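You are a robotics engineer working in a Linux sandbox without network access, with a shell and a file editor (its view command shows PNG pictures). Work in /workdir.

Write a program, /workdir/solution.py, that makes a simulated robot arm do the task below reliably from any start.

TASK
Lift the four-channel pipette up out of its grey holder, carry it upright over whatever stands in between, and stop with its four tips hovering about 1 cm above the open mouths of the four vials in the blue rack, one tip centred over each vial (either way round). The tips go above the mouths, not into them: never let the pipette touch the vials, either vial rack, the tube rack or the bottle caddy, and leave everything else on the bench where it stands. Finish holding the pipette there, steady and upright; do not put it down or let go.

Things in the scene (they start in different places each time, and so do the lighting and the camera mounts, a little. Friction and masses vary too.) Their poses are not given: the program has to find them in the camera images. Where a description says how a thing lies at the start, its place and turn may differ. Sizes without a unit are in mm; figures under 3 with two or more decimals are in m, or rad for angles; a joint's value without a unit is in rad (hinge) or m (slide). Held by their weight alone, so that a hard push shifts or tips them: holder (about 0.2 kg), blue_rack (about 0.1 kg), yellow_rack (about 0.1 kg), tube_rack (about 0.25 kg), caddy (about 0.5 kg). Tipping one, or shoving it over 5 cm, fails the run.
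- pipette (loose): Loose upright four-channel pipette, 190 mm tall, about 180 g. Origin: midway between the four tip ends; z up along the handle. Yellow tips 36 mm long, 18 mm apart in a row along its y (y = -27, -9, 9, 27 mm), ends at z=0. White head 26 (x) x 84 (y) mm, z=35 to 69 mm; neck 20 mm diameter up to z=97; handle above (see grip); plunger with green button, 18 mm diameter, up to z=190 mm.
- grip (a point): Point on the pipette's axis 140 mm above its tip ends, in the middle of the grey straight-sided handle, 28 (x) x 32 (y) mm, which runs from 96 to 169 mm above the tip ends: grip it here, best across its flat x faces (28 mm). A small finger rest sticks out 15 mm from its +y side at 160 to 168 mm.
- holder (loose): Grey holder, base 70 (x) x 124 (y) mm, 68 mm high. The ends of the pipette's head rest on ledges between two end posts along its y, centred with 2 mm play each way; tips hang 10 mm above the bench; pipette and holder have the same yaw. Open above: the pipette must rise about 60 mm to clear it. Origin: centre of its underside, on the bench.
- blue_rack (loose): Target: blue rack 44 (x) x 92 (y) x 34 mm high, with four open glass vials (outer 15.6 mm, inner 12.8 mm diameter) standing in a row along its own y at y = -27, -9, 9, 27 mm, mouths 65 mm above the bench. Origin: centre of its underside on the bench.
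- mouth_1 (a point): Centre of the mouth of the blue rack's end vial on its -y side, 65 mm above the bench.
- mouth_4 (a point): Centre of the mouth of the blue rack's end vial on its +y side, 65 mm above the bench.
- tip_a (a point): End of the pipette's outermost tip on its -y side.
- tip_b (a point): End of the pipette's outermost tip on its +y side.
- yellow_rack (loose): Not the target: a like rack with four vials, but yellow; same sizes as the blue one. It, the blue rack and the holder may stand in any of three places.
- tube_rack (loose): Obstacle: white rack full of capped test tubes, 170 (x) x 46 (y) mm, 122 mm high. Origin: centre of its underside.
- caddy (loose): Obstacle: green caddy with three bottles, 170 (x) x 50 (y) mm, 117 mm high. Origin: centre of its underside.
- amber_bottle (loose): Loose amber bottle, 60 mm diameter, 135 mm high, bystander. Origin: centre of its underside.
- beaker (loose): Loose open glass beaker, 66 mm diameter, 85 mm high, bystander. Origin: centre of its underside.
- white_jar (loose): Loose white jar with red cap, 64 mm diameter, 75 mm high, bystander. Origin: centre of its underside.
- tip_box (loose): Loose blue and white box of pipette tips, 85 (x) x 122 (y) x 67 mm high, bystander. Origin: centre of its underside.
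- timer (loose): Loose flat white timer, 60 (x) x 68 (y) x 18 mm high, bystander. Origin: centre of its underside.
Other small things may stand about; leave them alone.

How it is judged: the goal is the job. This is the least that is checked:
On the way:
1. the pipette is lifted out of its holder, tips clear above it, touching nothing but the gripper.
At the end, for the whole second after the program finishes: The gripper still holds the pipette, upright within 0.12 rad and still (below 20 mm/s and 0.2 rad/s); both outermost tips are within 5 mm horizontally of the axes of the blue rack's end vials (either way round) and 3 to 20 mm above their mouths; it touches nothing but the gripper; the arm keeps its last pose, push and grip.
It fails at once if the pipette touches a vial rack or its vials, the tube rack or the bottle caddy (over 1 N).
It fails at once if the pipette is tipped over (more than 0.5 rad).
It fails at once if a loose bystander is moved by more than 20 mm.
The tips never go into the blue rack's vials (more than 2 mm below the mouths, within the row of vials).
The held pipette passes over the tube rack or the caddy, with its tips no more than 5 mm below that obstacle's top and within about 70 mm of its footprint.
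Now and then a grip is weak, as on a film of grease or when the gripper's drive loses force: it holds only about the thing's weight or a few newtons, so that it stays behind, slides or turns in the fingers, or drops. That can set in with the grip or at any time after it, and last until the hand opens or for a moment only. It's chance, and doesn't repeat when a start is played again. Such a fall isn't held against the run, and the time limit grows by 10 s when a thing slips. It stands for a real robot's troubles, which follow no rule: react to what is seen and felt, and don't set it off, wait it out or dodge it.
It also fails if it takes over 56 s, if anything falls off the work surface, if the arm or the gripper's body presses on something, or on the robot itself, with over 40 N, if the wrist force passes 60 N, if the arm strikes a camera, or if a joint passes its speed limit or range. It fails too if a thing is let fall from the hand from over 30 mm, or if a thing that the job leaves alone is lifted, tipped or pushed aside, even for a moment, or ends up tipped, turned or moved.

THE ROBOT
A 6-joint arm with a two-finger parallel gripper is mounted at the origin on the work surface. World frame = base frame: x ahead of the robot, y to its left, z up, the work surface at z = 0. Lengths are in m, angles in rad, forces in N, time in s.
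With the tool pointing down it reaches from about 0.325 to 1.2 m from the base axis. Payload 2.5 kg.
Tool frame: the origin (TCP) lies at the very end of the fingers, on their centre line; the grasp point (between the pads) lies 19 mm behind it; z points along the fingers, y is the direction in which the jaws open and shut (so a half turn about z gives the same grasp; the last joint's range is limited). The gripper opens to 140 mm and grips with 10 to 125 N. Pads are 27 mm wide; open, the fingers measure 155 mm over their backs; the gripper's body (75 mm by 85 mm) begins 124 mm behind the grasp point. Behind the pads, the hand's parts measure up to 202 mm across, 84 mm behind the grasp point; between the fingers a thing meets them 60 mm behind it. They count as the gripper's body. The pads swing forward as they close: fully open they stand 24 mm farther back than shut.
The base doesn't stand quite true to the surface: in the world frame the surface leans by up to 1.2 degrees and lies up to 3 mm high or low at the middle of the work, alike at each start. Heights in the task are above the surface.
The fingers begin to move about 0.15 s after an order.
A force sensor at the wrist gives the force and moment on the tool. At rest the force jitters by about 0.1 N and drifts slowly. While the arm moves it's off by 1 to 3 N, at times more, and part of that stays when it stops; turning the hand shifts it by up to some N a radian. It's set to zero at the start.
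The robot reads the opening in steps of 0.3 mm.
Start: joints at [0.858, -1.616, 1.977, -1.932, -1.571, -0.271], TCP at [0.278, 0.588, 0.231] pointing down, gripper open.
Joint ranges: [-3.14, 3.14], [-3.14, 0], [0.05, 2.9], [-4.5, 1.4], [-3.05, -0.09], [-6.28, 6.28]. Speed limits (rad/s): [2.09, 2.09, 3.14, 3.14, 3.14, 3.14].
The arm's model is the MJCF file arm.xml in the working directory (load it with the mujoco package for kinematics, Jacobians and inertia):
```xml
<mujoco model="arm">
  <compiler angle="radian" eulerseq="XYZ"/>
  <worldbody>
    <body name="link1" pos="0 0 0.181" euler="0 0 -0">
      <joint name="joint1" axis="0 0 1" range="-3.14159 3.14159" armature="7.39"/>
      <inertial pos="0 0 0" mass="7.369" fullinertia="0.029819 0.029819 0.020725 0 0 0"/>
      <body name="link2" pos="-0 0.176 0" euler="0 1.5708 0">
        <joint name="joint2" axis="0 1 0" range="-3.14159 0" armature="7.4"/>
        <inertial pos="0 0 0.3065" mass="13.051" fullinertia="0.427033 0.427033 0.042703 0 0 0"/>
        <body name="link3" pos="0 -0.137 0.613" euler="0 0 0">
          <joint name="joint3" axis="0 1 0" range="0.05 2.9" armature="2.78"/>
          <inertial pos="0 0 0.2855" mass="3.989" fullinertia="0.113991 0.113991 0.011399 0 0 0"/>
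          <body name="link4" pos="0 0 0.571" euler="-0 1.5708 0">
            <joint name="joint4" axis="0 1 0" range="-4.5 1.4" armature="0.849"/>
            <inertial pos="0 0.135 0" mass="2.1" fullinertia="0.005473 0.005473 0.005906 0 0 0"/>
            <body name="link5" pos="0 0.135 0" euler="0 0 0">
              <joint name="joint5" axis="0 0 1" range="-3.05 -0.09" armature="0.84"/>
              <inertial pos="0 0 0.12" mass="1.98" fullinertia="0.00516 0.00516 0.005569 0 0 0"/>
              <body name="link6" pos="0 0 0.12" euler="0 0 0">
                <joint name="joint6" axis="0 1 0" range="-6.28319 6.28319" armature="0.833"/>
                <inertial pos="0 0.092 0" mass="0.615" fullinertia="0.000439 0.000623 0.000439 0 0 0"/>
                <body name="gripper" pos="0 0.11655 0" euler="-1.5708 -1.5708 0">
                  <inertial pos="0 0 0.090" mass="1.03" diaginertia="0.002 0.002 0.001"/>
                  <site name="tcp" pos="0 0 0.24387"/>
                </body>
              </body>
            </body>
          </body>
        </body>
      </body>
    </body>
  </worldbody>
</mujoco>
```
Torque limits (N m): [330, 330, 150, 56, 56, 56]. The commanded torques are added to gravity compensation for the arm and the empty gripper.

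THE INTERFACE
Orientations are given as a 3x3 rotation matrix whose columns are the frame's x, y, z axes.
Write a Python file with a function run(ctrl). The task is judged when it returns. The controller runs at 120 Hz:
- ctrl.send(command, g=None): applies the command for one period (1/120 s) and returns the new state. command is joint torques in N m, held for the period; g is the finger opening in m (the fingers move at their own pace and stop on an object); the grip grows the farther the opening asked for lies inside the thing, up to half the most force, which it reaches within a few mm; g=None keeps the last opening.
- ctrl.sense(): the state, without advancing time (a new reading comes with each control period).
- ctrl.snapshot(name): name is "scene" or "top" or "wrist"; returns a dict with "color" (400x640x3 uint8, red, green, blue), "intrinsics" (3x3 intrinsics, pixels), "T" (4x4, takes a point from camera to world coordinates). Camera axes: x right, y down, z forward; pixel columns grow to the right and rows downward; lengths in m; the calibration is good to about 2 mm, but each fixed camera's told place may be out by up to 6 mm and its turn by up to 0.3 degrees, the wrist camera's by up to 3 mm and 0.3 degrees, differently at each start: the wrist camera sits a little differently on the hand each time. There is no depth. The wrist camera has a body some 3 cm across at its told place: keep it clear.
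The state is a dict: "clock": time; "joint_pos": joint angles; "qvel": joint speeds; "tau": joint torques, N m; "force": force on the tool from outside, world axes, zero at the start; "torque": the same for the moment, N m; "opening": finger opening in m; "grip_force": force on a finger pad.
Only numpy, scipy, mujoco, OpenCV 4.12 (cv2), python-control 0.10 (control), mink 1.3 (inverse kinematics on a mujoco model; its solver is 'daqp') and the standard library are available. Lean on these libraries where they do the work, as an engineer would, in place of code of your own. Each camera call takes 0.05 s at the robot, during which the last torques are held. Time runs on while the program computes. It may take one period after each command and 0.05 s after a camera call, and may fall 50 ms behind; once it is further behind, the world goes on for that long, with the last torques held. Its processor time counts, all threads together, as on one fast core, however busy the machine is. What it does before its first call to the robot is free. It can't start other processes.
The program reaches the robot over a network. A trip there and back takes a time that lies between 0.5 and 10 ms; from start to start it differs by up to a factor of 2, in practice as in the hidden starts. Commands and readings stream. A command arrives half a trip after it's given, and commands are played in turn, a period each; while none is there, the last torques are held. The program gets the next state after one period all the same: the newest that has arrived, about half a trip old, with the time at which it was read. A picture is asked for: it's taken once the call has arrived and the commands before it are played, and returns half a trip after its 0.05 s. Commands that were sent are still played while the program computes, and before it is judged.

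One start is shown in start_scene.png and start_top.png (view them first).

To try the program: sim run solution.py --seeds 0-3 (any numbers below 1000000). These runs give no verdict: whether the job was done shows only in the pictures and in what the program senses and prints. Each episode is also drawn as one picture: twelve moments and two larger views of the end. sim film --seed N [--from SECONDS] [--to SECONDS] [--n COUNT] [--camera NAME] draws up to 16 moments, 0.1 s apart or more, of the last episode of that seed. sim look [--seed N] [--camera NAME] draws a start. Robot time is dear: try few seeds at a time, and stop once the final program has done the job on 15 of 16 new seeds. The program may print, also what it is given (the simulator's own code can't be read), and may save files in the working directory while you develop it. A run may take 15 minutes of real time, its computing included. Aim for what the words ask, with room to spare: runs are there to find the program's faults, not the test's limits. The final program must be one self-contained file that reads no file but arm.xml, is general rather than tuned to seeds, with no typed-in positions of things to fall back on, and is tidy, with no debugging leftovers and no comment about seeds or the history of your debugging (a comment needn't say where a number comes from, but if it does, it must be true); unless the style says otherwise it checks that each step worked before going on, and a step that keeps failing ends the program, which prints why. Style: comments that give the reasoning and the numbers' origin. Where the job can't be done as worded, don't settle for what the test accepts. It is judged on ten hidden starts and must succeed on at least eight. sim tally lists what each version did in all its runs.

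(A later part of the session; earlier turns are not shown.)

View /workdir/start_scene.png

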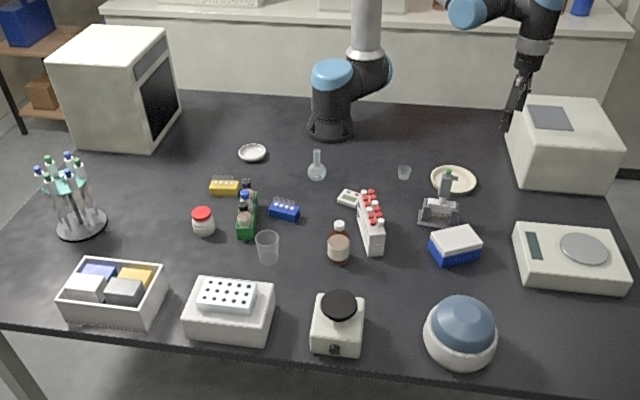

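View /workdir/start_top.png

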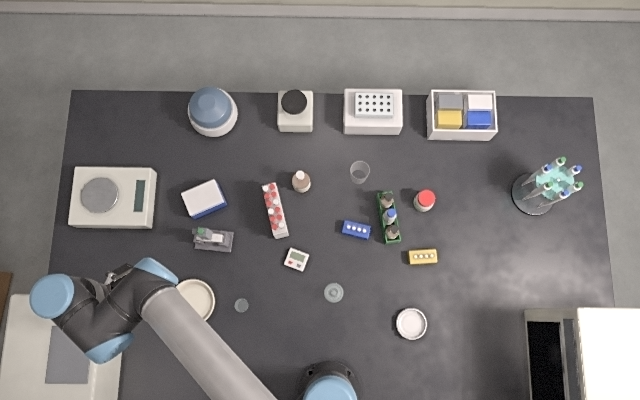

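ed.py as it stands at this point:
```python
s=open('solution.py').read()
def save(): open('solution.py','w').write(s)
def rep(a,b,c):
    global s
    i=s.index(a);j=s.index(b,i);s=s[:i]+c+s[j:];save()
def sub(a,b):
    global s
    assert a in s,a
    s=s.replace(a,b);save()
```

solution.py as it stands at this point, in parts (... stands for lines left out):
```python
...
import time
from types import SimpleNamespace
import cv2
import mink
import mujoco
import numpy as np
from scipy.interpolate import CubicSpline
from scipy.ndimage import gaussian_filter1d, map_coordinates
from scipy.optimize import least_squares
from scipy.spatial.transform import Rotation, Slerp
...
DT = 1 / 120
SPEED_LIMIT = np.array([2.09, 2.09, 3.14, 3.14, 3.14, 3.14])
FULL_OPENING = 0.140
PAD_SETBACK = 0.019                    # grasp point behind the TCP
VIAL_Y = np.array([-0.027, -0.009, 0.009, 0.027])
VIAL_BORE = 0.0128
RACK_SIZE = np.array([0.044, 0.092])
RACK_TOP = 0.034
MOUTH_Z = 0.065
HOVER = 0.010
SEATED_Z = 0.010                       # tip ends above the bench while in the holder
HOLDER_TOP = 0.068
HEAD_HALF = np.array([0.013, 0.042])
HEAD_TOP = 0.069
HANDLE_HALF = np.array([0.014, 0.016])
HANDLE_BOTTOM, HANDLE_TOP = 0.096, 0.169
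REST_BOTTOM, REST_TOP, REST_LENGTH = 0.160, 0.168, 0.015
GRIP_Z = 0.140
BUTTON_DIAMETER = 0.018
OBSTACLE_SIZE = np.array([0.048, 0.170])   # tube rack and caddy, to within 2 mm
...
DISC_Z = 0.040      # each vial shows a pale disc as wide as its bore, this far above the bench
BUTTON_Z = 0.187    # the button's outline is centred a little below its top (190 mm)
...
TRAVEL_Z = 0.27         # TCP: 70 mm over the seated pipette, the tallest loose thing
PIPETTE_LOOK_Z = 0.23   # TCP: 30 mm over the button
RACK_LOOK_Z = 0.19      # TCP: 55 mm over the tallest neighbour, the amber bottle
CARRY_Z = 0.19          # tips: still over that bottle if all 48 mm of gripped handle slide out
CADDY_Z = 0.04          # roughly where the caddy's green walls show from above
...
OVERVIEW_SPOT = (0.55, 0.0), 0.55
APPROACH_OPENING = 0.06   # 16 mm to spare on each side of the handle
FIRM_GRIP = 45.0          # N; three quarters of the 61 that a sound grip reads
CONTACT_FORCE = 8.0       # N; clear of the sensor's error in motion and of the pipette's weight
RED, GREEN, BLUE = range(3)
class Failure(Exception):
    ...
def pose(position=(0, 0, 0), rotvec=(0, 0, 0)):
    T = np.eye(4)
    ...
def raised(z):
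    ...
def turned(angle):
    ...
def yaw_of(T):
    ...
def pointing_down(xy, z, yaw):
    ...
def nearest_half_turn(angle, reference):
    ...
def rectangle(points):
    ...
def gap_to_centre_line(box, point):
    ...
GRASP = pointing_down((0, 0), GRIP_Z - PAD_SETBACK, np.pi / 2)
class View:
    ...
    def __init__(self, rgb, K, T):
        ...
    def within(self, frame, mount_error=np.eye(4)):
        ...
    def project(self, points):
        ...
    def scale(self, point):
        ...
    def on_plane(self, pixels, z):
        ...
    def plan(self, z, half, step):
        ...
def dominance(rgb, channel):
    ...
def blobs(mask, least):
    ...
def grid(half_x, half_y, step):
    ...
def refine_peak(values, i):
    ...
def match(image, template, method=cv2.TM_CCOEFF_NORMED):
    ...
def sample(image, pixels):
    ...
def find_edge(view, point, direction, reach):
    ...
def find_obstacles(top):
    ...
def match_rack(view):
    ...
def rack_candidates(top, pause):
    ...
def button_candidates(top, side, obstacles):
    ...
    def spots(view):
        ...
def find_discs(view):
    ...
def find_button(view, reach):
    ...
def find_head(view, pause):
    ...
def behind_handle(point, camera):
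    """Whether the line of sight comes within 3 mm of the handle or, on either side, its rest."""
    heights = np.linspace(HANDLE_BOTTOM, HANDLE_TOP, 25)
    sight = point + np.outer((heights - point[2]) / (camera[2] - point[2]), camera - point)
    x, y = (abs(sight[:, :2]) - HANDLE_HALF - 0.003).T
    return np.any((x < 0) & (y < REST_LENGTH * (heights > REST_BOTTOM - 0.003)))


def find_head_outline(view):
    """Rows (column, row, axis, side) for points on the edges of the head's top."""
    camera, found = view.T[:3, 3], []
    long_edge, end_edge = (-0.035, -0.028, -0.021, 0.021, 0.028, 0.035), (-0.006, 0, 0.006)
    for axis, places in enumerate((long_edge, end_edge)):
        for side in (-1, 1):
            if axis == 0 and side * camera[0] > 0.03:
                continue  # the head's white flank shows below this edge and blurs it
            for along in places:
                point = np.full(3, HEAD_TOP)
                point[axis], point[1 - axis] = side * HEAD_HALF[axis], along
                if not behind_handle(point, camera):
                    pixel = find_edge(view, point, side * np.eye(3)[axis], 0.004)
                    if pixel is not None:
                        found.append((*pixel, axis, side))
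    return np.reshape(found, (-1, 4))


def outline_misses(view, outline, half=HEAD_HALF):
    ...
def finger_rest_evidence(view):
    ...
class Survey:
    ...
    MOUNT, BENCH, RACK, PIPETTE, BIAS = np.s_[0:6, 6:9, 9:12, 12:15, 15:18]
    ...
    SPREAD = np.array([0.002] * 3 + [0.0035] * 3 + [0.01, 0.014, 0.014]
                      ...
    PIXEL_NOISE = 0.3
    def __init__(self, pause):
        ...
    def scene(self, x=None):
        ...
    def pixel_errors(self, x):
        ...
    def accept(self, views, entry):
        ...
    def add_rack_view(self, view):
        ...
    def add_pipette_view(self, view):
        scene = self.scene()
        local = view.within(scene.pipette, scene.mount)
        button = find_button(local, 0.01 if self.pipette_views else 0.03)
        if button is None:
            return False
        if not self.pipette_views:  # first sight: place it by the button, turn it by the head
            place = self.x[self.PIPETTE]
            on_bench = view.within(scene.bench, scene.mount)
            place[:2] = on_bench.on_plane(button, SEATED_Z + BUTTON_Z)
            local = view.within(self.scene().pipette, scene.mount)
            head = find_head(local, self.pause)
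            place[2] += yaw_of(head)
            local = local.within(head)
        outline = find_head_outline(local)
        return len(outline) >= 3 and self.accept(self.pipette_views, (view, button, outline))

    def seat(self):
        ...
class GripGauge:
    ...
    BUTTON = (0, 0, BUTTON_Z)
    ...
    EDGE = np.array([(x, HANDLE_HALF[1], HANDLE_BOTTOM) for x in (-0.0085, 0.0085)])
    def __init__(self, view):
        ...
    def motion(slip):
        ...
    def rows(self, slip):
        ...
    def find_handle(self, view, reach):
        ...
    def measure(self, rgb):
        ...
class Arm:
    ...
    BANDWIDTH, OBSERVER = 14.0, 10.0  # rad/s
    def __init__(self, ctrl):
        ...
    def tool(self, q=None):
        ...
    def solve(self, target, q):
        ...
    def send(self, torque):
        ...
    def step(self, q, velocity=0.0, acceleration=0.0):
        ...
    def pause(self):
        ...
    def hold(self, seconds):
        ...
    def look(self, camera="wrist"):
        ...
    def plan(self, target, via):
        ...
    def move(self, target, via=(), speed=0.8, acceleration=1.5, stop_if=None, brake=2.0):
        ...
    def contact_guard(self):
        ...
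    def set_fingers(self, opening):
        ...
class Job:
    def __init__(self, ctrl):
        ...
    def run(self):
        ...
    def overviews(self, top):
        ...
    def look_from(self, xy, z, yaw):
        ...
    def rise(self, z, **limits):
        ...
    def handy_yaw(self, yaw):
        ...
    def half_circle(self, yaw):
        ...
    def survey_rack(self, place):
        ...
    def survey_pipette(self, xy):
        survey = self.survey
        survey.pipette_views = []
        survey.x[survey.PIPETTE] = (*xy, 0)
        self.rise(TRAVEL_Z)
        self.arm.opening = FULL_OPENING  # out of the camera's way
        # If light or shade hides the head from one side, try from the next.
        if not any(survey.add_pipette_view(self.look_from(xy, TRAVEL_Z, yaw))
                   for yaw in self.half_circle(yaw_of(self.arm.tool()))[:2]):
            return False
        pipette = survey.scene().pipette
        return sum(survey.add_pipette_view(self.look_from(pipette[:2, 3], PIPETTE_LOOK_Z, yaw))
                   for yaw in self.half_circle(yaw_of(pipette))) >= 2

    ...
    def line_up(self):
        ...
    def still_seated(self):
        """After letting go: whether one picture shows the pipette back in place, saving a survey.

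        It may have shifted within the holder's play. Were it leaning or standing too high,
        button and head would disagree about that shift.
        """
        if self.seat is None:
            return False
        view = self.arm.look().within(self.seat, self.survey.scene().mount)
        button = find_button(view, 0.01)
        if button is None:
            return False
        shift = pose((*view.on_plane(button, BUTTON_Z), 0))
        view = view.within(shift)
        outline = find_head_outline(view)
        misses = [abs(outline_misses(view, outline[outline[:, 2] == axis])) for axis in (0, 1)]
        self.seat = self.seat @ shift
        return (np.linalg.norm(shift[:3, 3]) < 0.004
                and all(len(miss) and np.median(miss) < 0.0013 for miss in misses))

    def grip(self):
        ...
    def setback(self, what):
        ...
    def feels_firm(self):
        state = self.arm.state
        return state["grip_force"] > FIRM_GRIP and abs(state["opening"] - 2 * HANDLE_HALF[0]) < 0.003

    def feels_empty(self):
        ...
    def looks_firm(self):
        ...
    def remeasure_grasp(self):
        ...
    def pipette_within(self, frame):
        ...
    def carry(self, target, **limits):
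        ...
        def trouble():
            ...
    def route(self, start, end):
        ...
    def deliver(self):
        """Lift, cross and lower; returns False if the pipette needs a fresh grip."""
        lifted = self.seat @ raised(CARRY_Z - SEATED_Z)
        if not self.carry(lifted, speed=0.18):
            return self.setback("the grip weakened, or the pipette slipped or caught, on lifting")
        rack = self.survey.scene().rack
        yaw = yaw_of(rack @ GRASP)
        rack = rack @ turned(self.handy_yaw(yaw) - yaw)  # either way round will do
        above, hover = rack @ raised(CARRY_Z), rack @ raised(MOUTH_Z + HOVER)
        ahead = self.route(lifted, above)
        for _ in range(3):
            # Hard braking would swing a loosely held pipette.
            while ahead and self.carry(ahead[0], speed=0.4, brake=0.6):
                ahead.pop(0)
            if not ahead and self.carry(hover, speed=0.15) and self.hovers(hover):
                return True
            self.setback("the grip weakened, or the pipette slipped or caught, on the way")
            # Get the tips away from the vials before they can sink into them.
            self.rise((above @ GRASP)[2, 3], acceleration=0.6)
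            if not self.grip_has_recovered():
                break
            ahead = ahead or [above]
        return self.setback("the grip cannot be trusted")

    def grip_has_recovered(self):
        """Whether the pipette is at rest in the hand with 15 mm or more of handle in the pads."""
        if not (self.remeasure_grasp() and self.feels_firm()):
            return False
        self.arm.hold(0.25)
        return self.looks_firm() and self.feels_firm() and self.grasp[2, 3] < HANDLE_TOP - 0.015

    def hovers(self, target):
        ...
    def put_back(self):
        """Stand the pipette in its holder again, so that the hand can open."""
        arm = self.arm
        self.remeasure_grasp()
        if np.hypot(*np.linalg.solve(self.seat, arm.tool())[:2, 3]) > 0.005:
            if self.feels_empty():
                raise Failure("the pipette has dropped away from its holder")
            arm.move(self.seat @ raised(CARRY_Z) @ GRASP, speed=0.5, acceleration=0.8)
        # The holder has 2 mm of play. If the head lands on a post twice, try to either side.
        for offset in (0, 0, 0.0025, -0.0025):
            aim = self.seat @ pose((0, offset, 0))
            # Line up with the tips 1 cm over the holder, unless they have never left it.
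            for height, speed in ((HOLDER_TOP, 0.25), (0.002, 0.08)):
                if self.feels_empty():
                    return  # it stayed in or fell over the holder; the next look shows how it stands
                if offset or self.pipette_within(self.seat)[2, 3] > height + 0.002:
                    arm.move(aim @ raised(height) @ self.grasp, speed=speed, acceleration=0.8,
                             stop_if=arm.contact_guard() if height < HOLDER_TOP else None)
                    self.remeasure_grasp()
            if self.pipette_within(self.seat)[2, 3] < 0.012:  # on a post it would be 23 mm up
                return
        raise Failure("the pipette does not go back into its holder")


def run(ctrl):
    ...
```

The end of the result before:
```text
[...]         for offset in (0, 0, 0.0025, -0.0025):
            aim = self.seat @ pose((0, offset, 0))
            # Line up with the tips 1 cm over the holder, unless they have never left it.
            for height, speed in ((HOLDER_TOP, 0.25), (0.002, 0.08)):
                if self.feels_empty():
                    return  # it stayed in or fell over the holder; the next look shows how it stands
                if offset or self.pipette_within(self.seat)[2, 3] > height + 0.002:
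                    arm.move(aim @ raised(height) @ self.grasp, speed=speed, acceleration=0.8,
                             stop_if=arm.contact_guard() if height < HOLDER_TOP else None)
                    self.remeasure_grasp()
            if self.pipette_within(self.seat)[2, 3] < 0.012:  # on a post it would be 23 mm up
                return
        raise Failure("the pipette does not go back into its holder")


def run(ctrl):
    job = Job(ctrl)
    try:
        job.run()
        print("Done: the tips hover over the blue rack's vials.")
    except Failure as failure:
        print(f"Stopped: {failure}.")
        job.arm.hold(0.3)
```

```bash
cd /workdir; cat > t9.py <<'E'
from solution import *
import pickle,sys
np.set_printoptions(precision=2,suppress=True,linewidth=200)
W=lambda v:View(v['color'],v['intrinsics'],v['T'])
D=pickle.load(open('d/r20045145880.pkl','rb'));S=D['S'];print(S[(S[:,0]>19.5)&(S[:,0]<24.9)][::12][:,[0,7,8,9,10,11,14]])
P=[W(p[2]) for p in D['P']];s=Survey(0);s.x=D['x'];sc=s.scene()
seat=max((sc.pipette,sc.pipette@turned(np.pi)),key=lambda T:P[11].within(T).T[1,3]);g=GripGauge(P[11].within(seat,sc.mount));print(g.bias,find_button(g.view,.005)-g.view.project(g.BUTTON));o=find_head_outline(g.view);print(o[:,2:].T,outline_misses(g.view,o)*1e3)
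ims=[]
for v in [P[i] for i in(11,12,15,16,19,21)]:
    g.measure(v.rgb);w=g.view.within(g.motion(g.slip));im=cv2.resize(v.rgb[130:300,290:360,::-1],None,fx=4.5,fy=4.5,interpolation=cv2.INTER_CUBIC)
    for p in w.project([g.BUTTON,*g.EDGE,(.013,.042,.069),(-.013,.042,.069),(.014,.016,.169),(-.014,.016,.169)]):cv2.circle(im,tuple(((p-(290,130)+.5)*4.5).astype(int)),2,(0,0,255),-1)
    ims.append(im)
b=np.hstack([cv2.resize(v.rgb[140:245,265:370,::-1],None,fx=4.5,fy=4.5,interpolation=cv2.INTER_CUBIC) for v in P[7:11]])
cv2.imwrite('m.png',np.vstack([np.hstack(ims)[:,:1888],b[:,:1888]]))
E
python t9.py
```

View /workdir/m.png

```text
[[19.51  0.55 -0.31 -2.59 -0.03  0.03 60.2 ]
 [19.61  2.29 -0.2  -2.   -0.01  0.03 60.2 ]
 [19.71  1.47 -1.11  5.31 -0.06 -0.08  0.08]
 [19.81  1.25 -0.53 -3.28 -0.05  0.04 64.84]
 [19.97  1.6   0.24 -1.48 -0.01  0.02 64.84]
 [20.07  0.78  0.16 -1.37  0.    0.02 64.84]
 [20.17  0.27 -0.67 -0.68 -0.01  0.03 64.84]
 [20.27  0.73 -0.12 -1.58 -0.02  0.02 64.84]
 [20.37  1.04 -0.27 -1.8  -0.03  0.03 64.85]
 [20.47  2.09 -0.82 -1.77 -0.05  0.03 64.85]
 [20.57  2.61  0.27 -1.03 -0.06 -0.2  64.85]
 [20.67  1.18 -0.03 -2.38 -0.02  0.07 64.86]
 [20.82 -0.54  3.17  8.01  1.15  0.74 66.01]
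 [20.92  2.74  0.95  3.72  0.29 -0.52 65.45]
 [21.07  2.49  0.16 -0.67 -0.15 -0.24 65.02]
 [21.18  1.71  0.67 -4.28 -0.04  0.06 64.84]
 [21.27  2.51  0.44 -4.61 -0.05  0.08 64.84]
 [21.38  0.35 -0.96 -0.93 -0.08  0.06 64.86]
 [21.48  0.96  0.05 -0.7  -0.1   0.05 64.87]
 [21.57  1.33 -0.42 -1.04 -0.1   0.05 64.87]
 [21.73  0.97 -0.18 -2.1  -0.12  0.06 64.85]
 [21.82  1.11 -0.2  -1.88 -0.1   0.06 64.85]
 [21.93  1.17 -0.05 -1.88 -0.09  0.06 64.86]
 [22.02  1.49 -0.02 -1.7  -0.08  0.06 64.86]
 [22.12  1.69 -0.72 -2.02 -0.09  0.05 64.86]
 [22.23  2.49 -0.93 -2.23 -0.08  0.06 64.86]
 [22.32  1.54 -0.38 -1.45 -0.08  0.07 64.86]
 [22.43  0.38  0.36 -2.5  -0.08  0.06 64.86]
 [22.52  1.14  0.03 -1.76 -0.09  0.06 64.86]
 [22.62  0.71 -0.49 -1.93 -0.09  0.06 64.86]
 [22.73  1.9   0.83 -1.34 -0.01 -0.02 64.86]
 [22.82  1.44  0.44 -2.22 -0.05  0.08 64.87]
 [22.98  1.95  0.09 -2.41 -0.12 -0.01 64.85]
 [23.08  1.3   0.65 -4.4  -0.11  0.1  64.85]
 [23.18  1.31 -0.52 -2.47 -0.09  0.09 64.85]
 [23.28  0.23 -0.37 -1.49 -0.08  0.06 64.85]
 [23.38  1.39 -0.01 -2.16 -0.06  0.04 64.85]
 [23.48  1.33  0.02 -1.71 -0.09  0.05 64.85]
 [23.63  1.24 -0.14 -2.26 -0.09  0.07 64.85]
 [23.73  1.24 -0.44 -2.05 -0.1   0.06 64.85]
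 [23.83  0.84 -0.45 -1.68 -0.08  0.05 64.85]
 [23.93  0.71 -0.84 -1.85 -0.09  0.05 64.85]
 [24.03  1.73  0.12 -1.94 -0.08  0.07 64.85]
 [24.13  0.83 -0.14 -1.67 -0.1   0.06 64.85]
 [24.23  1.44  0.02 -1.63 -0.07  0.06 64.85]
 [24.33  1.82  0.78 -2.05 -0.09  0.06 64.85]
 [24.43  1.63  0.33 -1.7  -0.1   0.07 64.85]
 [24.53  1.12 -0.08 -2.47 -0.09  0.06 64.85]
 [24.63  2.75  0.17  0.72  0.2  -0.37 64.86]
 [24.73  1.25 -0.86 -1.72 -0.08  0.1  64.87]
 [24.89  1.22 -0.51 -2.11 -0.24  0.01 64.84]]
[-0.61  0.79] [ 0.68 -0.61]
[[ 0.  0.  0.  0.  0.  0.  1.  1.  1.]
 [-1. -1. -1.  1.  1.  1.  1.  1.  1.]] [-2.01 -2.66 -2.82  1.95  2.3   2.73  0.78  0.8   0.71]
```

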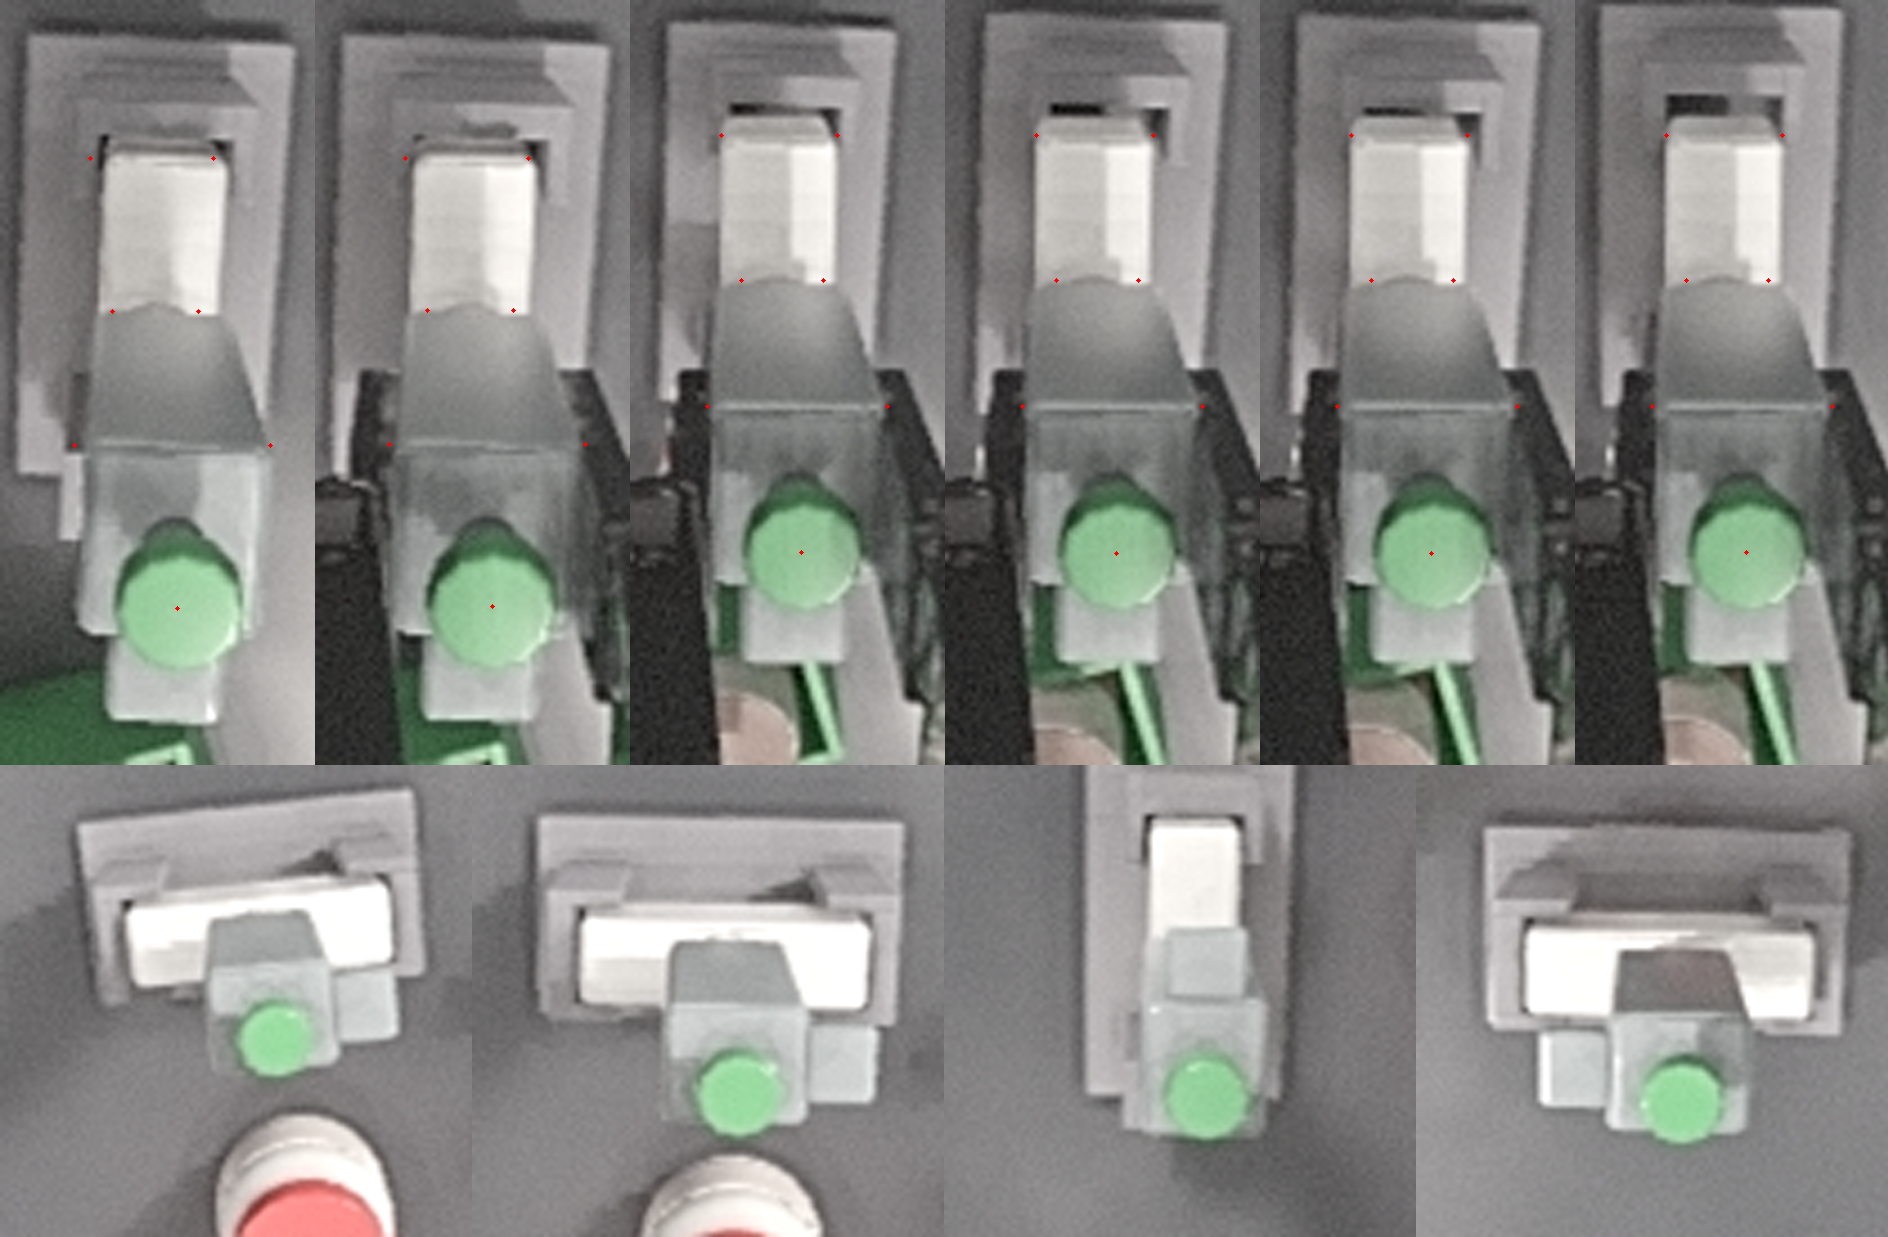

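```bash
cd /workdir; python - <<'E'
from ed import *
sub('''def find_head_outline(view):
    """Rows (column, row, axis, side) for points on the edges of the head's top."""''','''def find_head_outline(view, sharp_only=True):
    """Rows (column, row, axis, side) for points on the edges of the head's top.

    An edge that faces the camera is not sharp: the white flank below it adds up to 2 mm.
    """''')
sub('''            if axis == 0 and side * camera[0] > 0.03:
                continue  # the head's white flank shows below this edge and blurs it
''','''            if sharp_only and side * camera[axis] > HEAD_HALF[axis] + 0.005:
                continue
''')
sub('''        outline = find_head_outline(view)
        misses''','''        outline = find_head_outline(view, sharp_only=False)
        misses''')
sub('''        return (np.linalg.norm(shift[:3, 3]) < 0.004
                and all(len(miss) and np.median(miss) < 0.0013 for miss in misses))''','''        return (np.linalg.norm(shift[:3, 3]) < 0.004
                and all(len(miss) and np.median(miss) < limit
                        for miss, limit in zip(misses, (0.0013, 0.002))))''')
sub('''        outline = find_head_outline(local)
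        return len(outline) >= 3 and self.accept(self.pipette_views, (view, button, outline))''','''        # The first view is from any side, so it may show few sharp edges; the others are squared up.
        outline = find_head_outline(local)
        enough = len(outline) >= 3 or not self.pipette_views
        return enough and self.accept(self.pipette_views, (view, button, outline))''')
sub('''        return sum(survey.add_pipette_view(self.look_from(pipette[:2, 3], PIPETTE_LOOK_Z, yaw))
                   for yaw in self.half_circle(yaw_of(pipette))) >= 2
''','''        # From each end of the head its long edges show, which give the yaw; in between, its ends.
        yaws = self.half_circle(yaw_of(pipette @ GRASP))

        def look(yaw):
            return survey.add_pipette_view(self.look_from(pipette[:2, 3], PIPETTE_LOOK_Z, yaw))

        if sum(look(yaw) for yaw in yaws) < 2:
            return False
        if np.cos(yaw_of(survey.seat() @ GRASP) - yaws[2]) < 0:  # on the finger rest's side
            look(yaws[1])
            look(yaws[0])
        return True
''')
sub("# If light or shade hides the head from one side","# If glare hides the button from one side")
rep("        lifted = self.seat @ raised(CARRY_Z - SEATED_Z)","    def grip_has_recovered",'''        rack = self.survey.scene().rack
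        yaw = yaw_of(rack @ GRASP)
        rack = rack @ turned(self.handy_yaw(yaw) - yaw)  # either way round will do
        lifted = self.seat @ raised(CARRY_Z - SEATED_Z)
        above, hover = rack @ raised(CARRY_Z), rack @ raised(MOUTH_Z + HOVER)
        # Going sideways, hard braking would swing a loosely held pipette.
        legs = [dict(target=lifted, speed=0.18)]
        legs += [dict(target=T, speed=0.4, brake=0.6) for T in self.route(lifted, above)]
        for _ in range(3):
            while legs and self.carry(**legs[0]):
                legs.pop(0)
            if not legs and self.carry(hover, speed=0.15) and self.hovers(hover):
                return True
            self.setback("the grip weakened, or the pipette slipped or caught")
            if not legs:  # get the tips away from the vials before they can sink into them
                self.rise((above @ GRASP)[2, 3], acceleration=0.6)
                legs = [dict(target=above, speed=0.15)]
            if (not self.grip_has_recovered()
                    or self.pipette_within(self.seat)[2, 3] < POST_DEPTH):  # cheap to start afresh
                break
        return self.setback("a fresh grip is needed")

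''')
sub("HOLDER_TOP = 0.068\n","HOLDER_TOP = 0.068\nPOST_DEPTH = 0.023                     # how far the seated head reaches down between the posts\n")
sub("< 0.012:  # on a post it would be 23 mm up","< POST_DEPTH / 2:")
sub("return  # it stayed in or fell over the holder; the next look shows how it stands","return  # it stayed behind or fell here; the next look shows how it stands")
sub('''        state = self.arm.state
        return state["grip_force"] > FIRM_GRIP and abs(state["opening"] - 2 * HANDLE_HALF[0]) < 0.003''','''        force, opening = self.arm.state["grip_force"], self.arm.state["opening"]
        return force > FIRM_GRIP and abs(opening - 2 * HANDLE_HALF[0]) < 0.003''')
sub("# The first view is from any side, so it may show few sharp edges; the others are squared up.","# The first view is from any side and may show few sharp edges; the others are squared up.")
E
awk 'length>100{print FILENAME": "FNR}' solution.py
cat > t10.py <<'E'
from solution import *
import pickle,sys
np.set_printoptions(precision=1,suppress=True,linewidth=200)
W=lambda v:View(v['color'],v['intrinsics'],v['T'])
for f in sys.argv[1:]:
    D=pickle.load(open(f,'rb'));V=[W(p[2]) for p in D['P']]
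    k=[i for i,p in enumerate(D['P']) if abs(p[1]['opening']-.06)<.003]
    if not k: continue
    k=k[0];o=int(V[2].T[2,3]>.7);top=V[2] if o else V[0]
    s=Survey(lambda:0);s.x[s.RACK]=rack_candidates(top,lambda:0)[0];b=button_candidates(top,V[1],find_obstacles(top))
    s.x[s.PIPETTE]=*b[0],0
    ok=[s.add_rack_view(v) for v in V[2+o:6+o]];ys=[]
    for v in V[6+o:k]: ok.append(s.add_pipette_view(v));ys.append(s.x[14]*1e3)
    v=V[k].within(s.seat(),s.scene().mount);ol=find_head_outline(v,False)
    print(f[5:11],len(b),all(ok),[len(o) for _,_,o in s.pipette_views],s.x[7:9]*1e3,np.array(ys)-ys[-1],outline_misses(v,ol)*1e3)
E
python t10.py d/r19* d/r20*
(cat solution.py rec.py inj.py; echo "AT,DUR,GAP=1.2,.085,.031") > dev.py; sim run dev.py --seeds 13-15|cut -c1-420
```

```text
156346 1 True [4, 4, 6, 4] [1.3 3.7] [ 8.2 17.3 -1.6  0. ] [-0.4 -0.6 -0.5  0.6  0.5  0.7  0.2  0.5  0.5]
156382 1 True [5, 4, 6, 4] [2.  4.7] [-35.1 -41.1  -4.3   0. ] [-0.6 -0.7 -0.8  0.4  0.4  0.5  0.8  0.7  0.5]
161447 1 True [3, 4, 6, 4] [1.6 0.4] [-34.2 -32.7   5.4   0. ] [-0.8 -0.9 -0.8  0.5  0.8  1.   0.5  0.5  0.5]
187425 1 True [5, 5, 6, 4] [-2.7  5.2] [-11.    4.2   6.6   0. ] [-0.8 -0.9 -1.   0.4  0.4  0.8  0.1  0.1 -0. ]
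268248 1 True [4, 4, 6, 4] [0.1 9.6] [ 1.2 -3.9 -1.3  0. ] [-1.7 -1.4 -1.4  0.4  0.7  0.7  0.7  0.6  0.7]
271523 1 True [2, 4, 6, 4] [1.1 2.7] [ 0.   3.2 -0.1  0. ] [-0.3 -0.3 -0.2  0.  -0.1 -0.   0.4  0.8  0.8]
273383 1 True [4, 4, 6, 5] [3.3 8.7] [ -1.5 -13.5 -10.8   0. ] [-0.4 -0.4 -0.2 -0.1 -0.2 -0.3  0.6  0.7  0.8]
275702 1 True [4, 4, 6, 4] [-1.3  4. ] [-29.3 -21.2   1.9   0. ] [-0.6 -1.2 -1.3  0.6  0.8  0.9  0.8  0.8  0.7]
298465 1 True [5, 4, 6, 4] [2.  6.2] [-18.5 -12.2  -9.9   0. ] [-0.2 -0.2 -0.1 -0.1 -0.2 -0.2  0.1  0.1  0.5]
319823 1 True [4, 5, 6, 4] [-1.7  6.9] [ 5.8 33.5 17.6  0. ] [-0.2 -0.2 -0.3 -0.4 -0.5 -0.4  0.3  0.3  0.3]
621708 1 True [5, 4, 6, 4] [2.1 5.8] [-17.7 -10.4  -9.6   0. ] [-0.3 -0.2 -0.2 -0.1 -0.2 -0.2  0.1  0.1  0.4]
661659 1 True [5, 4, 6, 4] [2.  4.8] [-33.6 -41.7  -3.7   0. ] [-0.3 -0.4 -0.5  0.3  0.4  0.4  0.7  0.7  0.7]
874748 1 True [5, 5, 6, 4] [-2.4  6.1] [-13.1   2.    3.1   0. ] [-0.8 -0.7 -0.8  0.3  0.3  0.4  0.1  0.   0. ]
916482 1 True [5, 4, 6, 4] [-3.4  1.5] [2.3 9.8 2.6 0. ] [-1.1 -1.2 -1.4  1.1  1.1  1.1  1.4  2.9  1.3]
045145 1 True [4, 4, 6, 4] [-0.9 -2. ] [-15.  -29.9  -3.4   0. ] [-1.7 -2.3 -2.4  1.6  1.9  2.3  0.6  0.6  0.6]
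seed 13: ran (32.25 s, 0.06 s of it while the program computed)
  peaks (forces smoothed over 0.04 s; joint_speed as a share of its limit): {'wrist_N': 5.8, 'joint_speed': 0.7}
  printed:
    18.5 s: the grip weakened, or the pipette slipped or caught
    18.6 s: a fresh grip is needed
    Done: the tips hover over the blue rack's vials.
    d/r20292253746.pkl t 30.1083 obst 2
    views 4 [4, 6, 4, 6] -1.6 -1.0 -0.1 -1.1 -2.2 -0.2 3.1 2.3 4.3 558.3 13.3 -598.4 540.3 -233.6 -492.8 -0.2 -0.0 -0.1
    gauge [ -0.2 -30.7] [ 0.3 -0.1]
    [[17.3, -0.1, -0.1], [17.6, -0.1, -0.2], [17.8, -0.1, -0.1], [18.1, -0.1, -0.1], [18.6, 0.2, -30.5], [18.6, 0.2, -30.5], [19.1, 0.1, -30.7], [20.8, 0.3, -30.4], [23.7, 0.1, -0.3], [24.0, 0.0, -0.3], [24.3, 0.1, -0.3], [24.5, 0.1, -0.3], [24.8, 0.0, -0.3], [25.0, -0.0, -0.4], [25.3, -0.0, -0.4], [25.6, -0.1, -0.3], [25.9, -0.0, -0.4], [26.1, -0.1, -0.4], [26.4, -0.2, -0.2], [26.7, -0.2, -0.3], [26.9, 0.1, -0.5], [
seed 14: ran (37.47 s)
  peaks (forces smoothed over 0.04 s; joint_speed as a share of its limit): {'wrist_N': 5.12, 'joint_speed': 0.7}
  printed:
    23.4 s: the grip weakened, or the pipette slipped or caught
    23.5 s: a fresh grip is needed
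    Done: the tips hover over the blue rack's vials.
    d/r20298913625.pkl t 35.35 obst 2
    views 4 [5, 6, 4, 6, 4, 6] -1.5 -1.9 -0.4 1.2 2.4 1.2 2.2 -0.6 5.9 500.4 -283.0 -2884.1 635.6 74.0 649.6 -0.1 -0.2 -0.3
    gauge [ -1.3 -30.1] [0.1 0.2]
    [[22.2, -0.0, -0.2], [22.5, 0.1, -0.2], [22.8, 0.1, -0.2], [23.1, -0.0, -0.2], [23.5, -0.1, -30.1], [23.6, -0.1, -30.0], [24.1, -0.1, -30.0], [25.7, -0.0, -30.0], [28.7, -0.1, 0.2], [29.0, -0.0, 0.2], [29.3, 0.0, 0.2], [29.5, 0.0, 0.2], [29.8, 0.0, 0.1], [30.1, -0.0, 0.0], [30.4, -0.1, 0.0], [30.6, -0.2, 0.0], [30.9, -0.1, 0.1], [31.2, -0.3, -0.0], [31.5, -0.6, -0.3], [31.8, -0.7, -0.4], [32.0, -0.9, -0.5], [32.3
seed 15: ran (46.07 s)
  peaks (forces smoothed over 0.04 s; joint_speed as a share of its limit): {'wrist_N': 4.85, 'joint_speed': 0.7}
  printed:
    21.1 s: the grip weakened, or the pipette slipped or caught
    21.1 s: a fresh grip is needed
    Done: the tips hover over the blue rack's vials.
    d/r20316869275.pkl t 43.95 obst 2
    views 4 [6, 6, 4, 6, 4, 6] 1.8 -0.6 -0.1 4.3 2.7 0.3 1.2 -2.8 3.8 441.2 -250.9 -187.8 465.5 371.3 -90.5 0.1 -0.1 -0.0
    gauge [ -0.9 -34.5] [1.2 0.1]
    [[19.9, -0.4, -1.0], [20.1, 0.4, -1.6], [20.4, 0.4, -1.4], [20.7, 0.5, -1.3], [21.1, 0.8, -34.4], [21.2, 0.9, -34.3], [21.7, 0.8, -34.5], [23.3, 0.3, -34.5], [36.5, -0.2, -0.9], [36.8, 1.2, -0.8], [37.1, 1.1, -0.6], [37.3, 1.1, -0.7], [37.6, 0.9, -0.8], [37.9, 0.9, -0.9], [38.2, 1.1, -0.6], [38.5, 1.0, -0.7], [38.7, 1.2, -0.6], [39.0, 0.6, -1.3], [39.3, 1.2, -0.7], [39.6, -0.1, -0.7], [39.8, 0.9, -0.8], [40.1, 1.
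seed 13 drawn, picture: /workdir/pics/film_25_13.png
seed 14 drawn, picture: /workdir/pics/film_25_14.png
seed 15 drawn, picture: /workdir/pics/film_25_15.png
3 run
```

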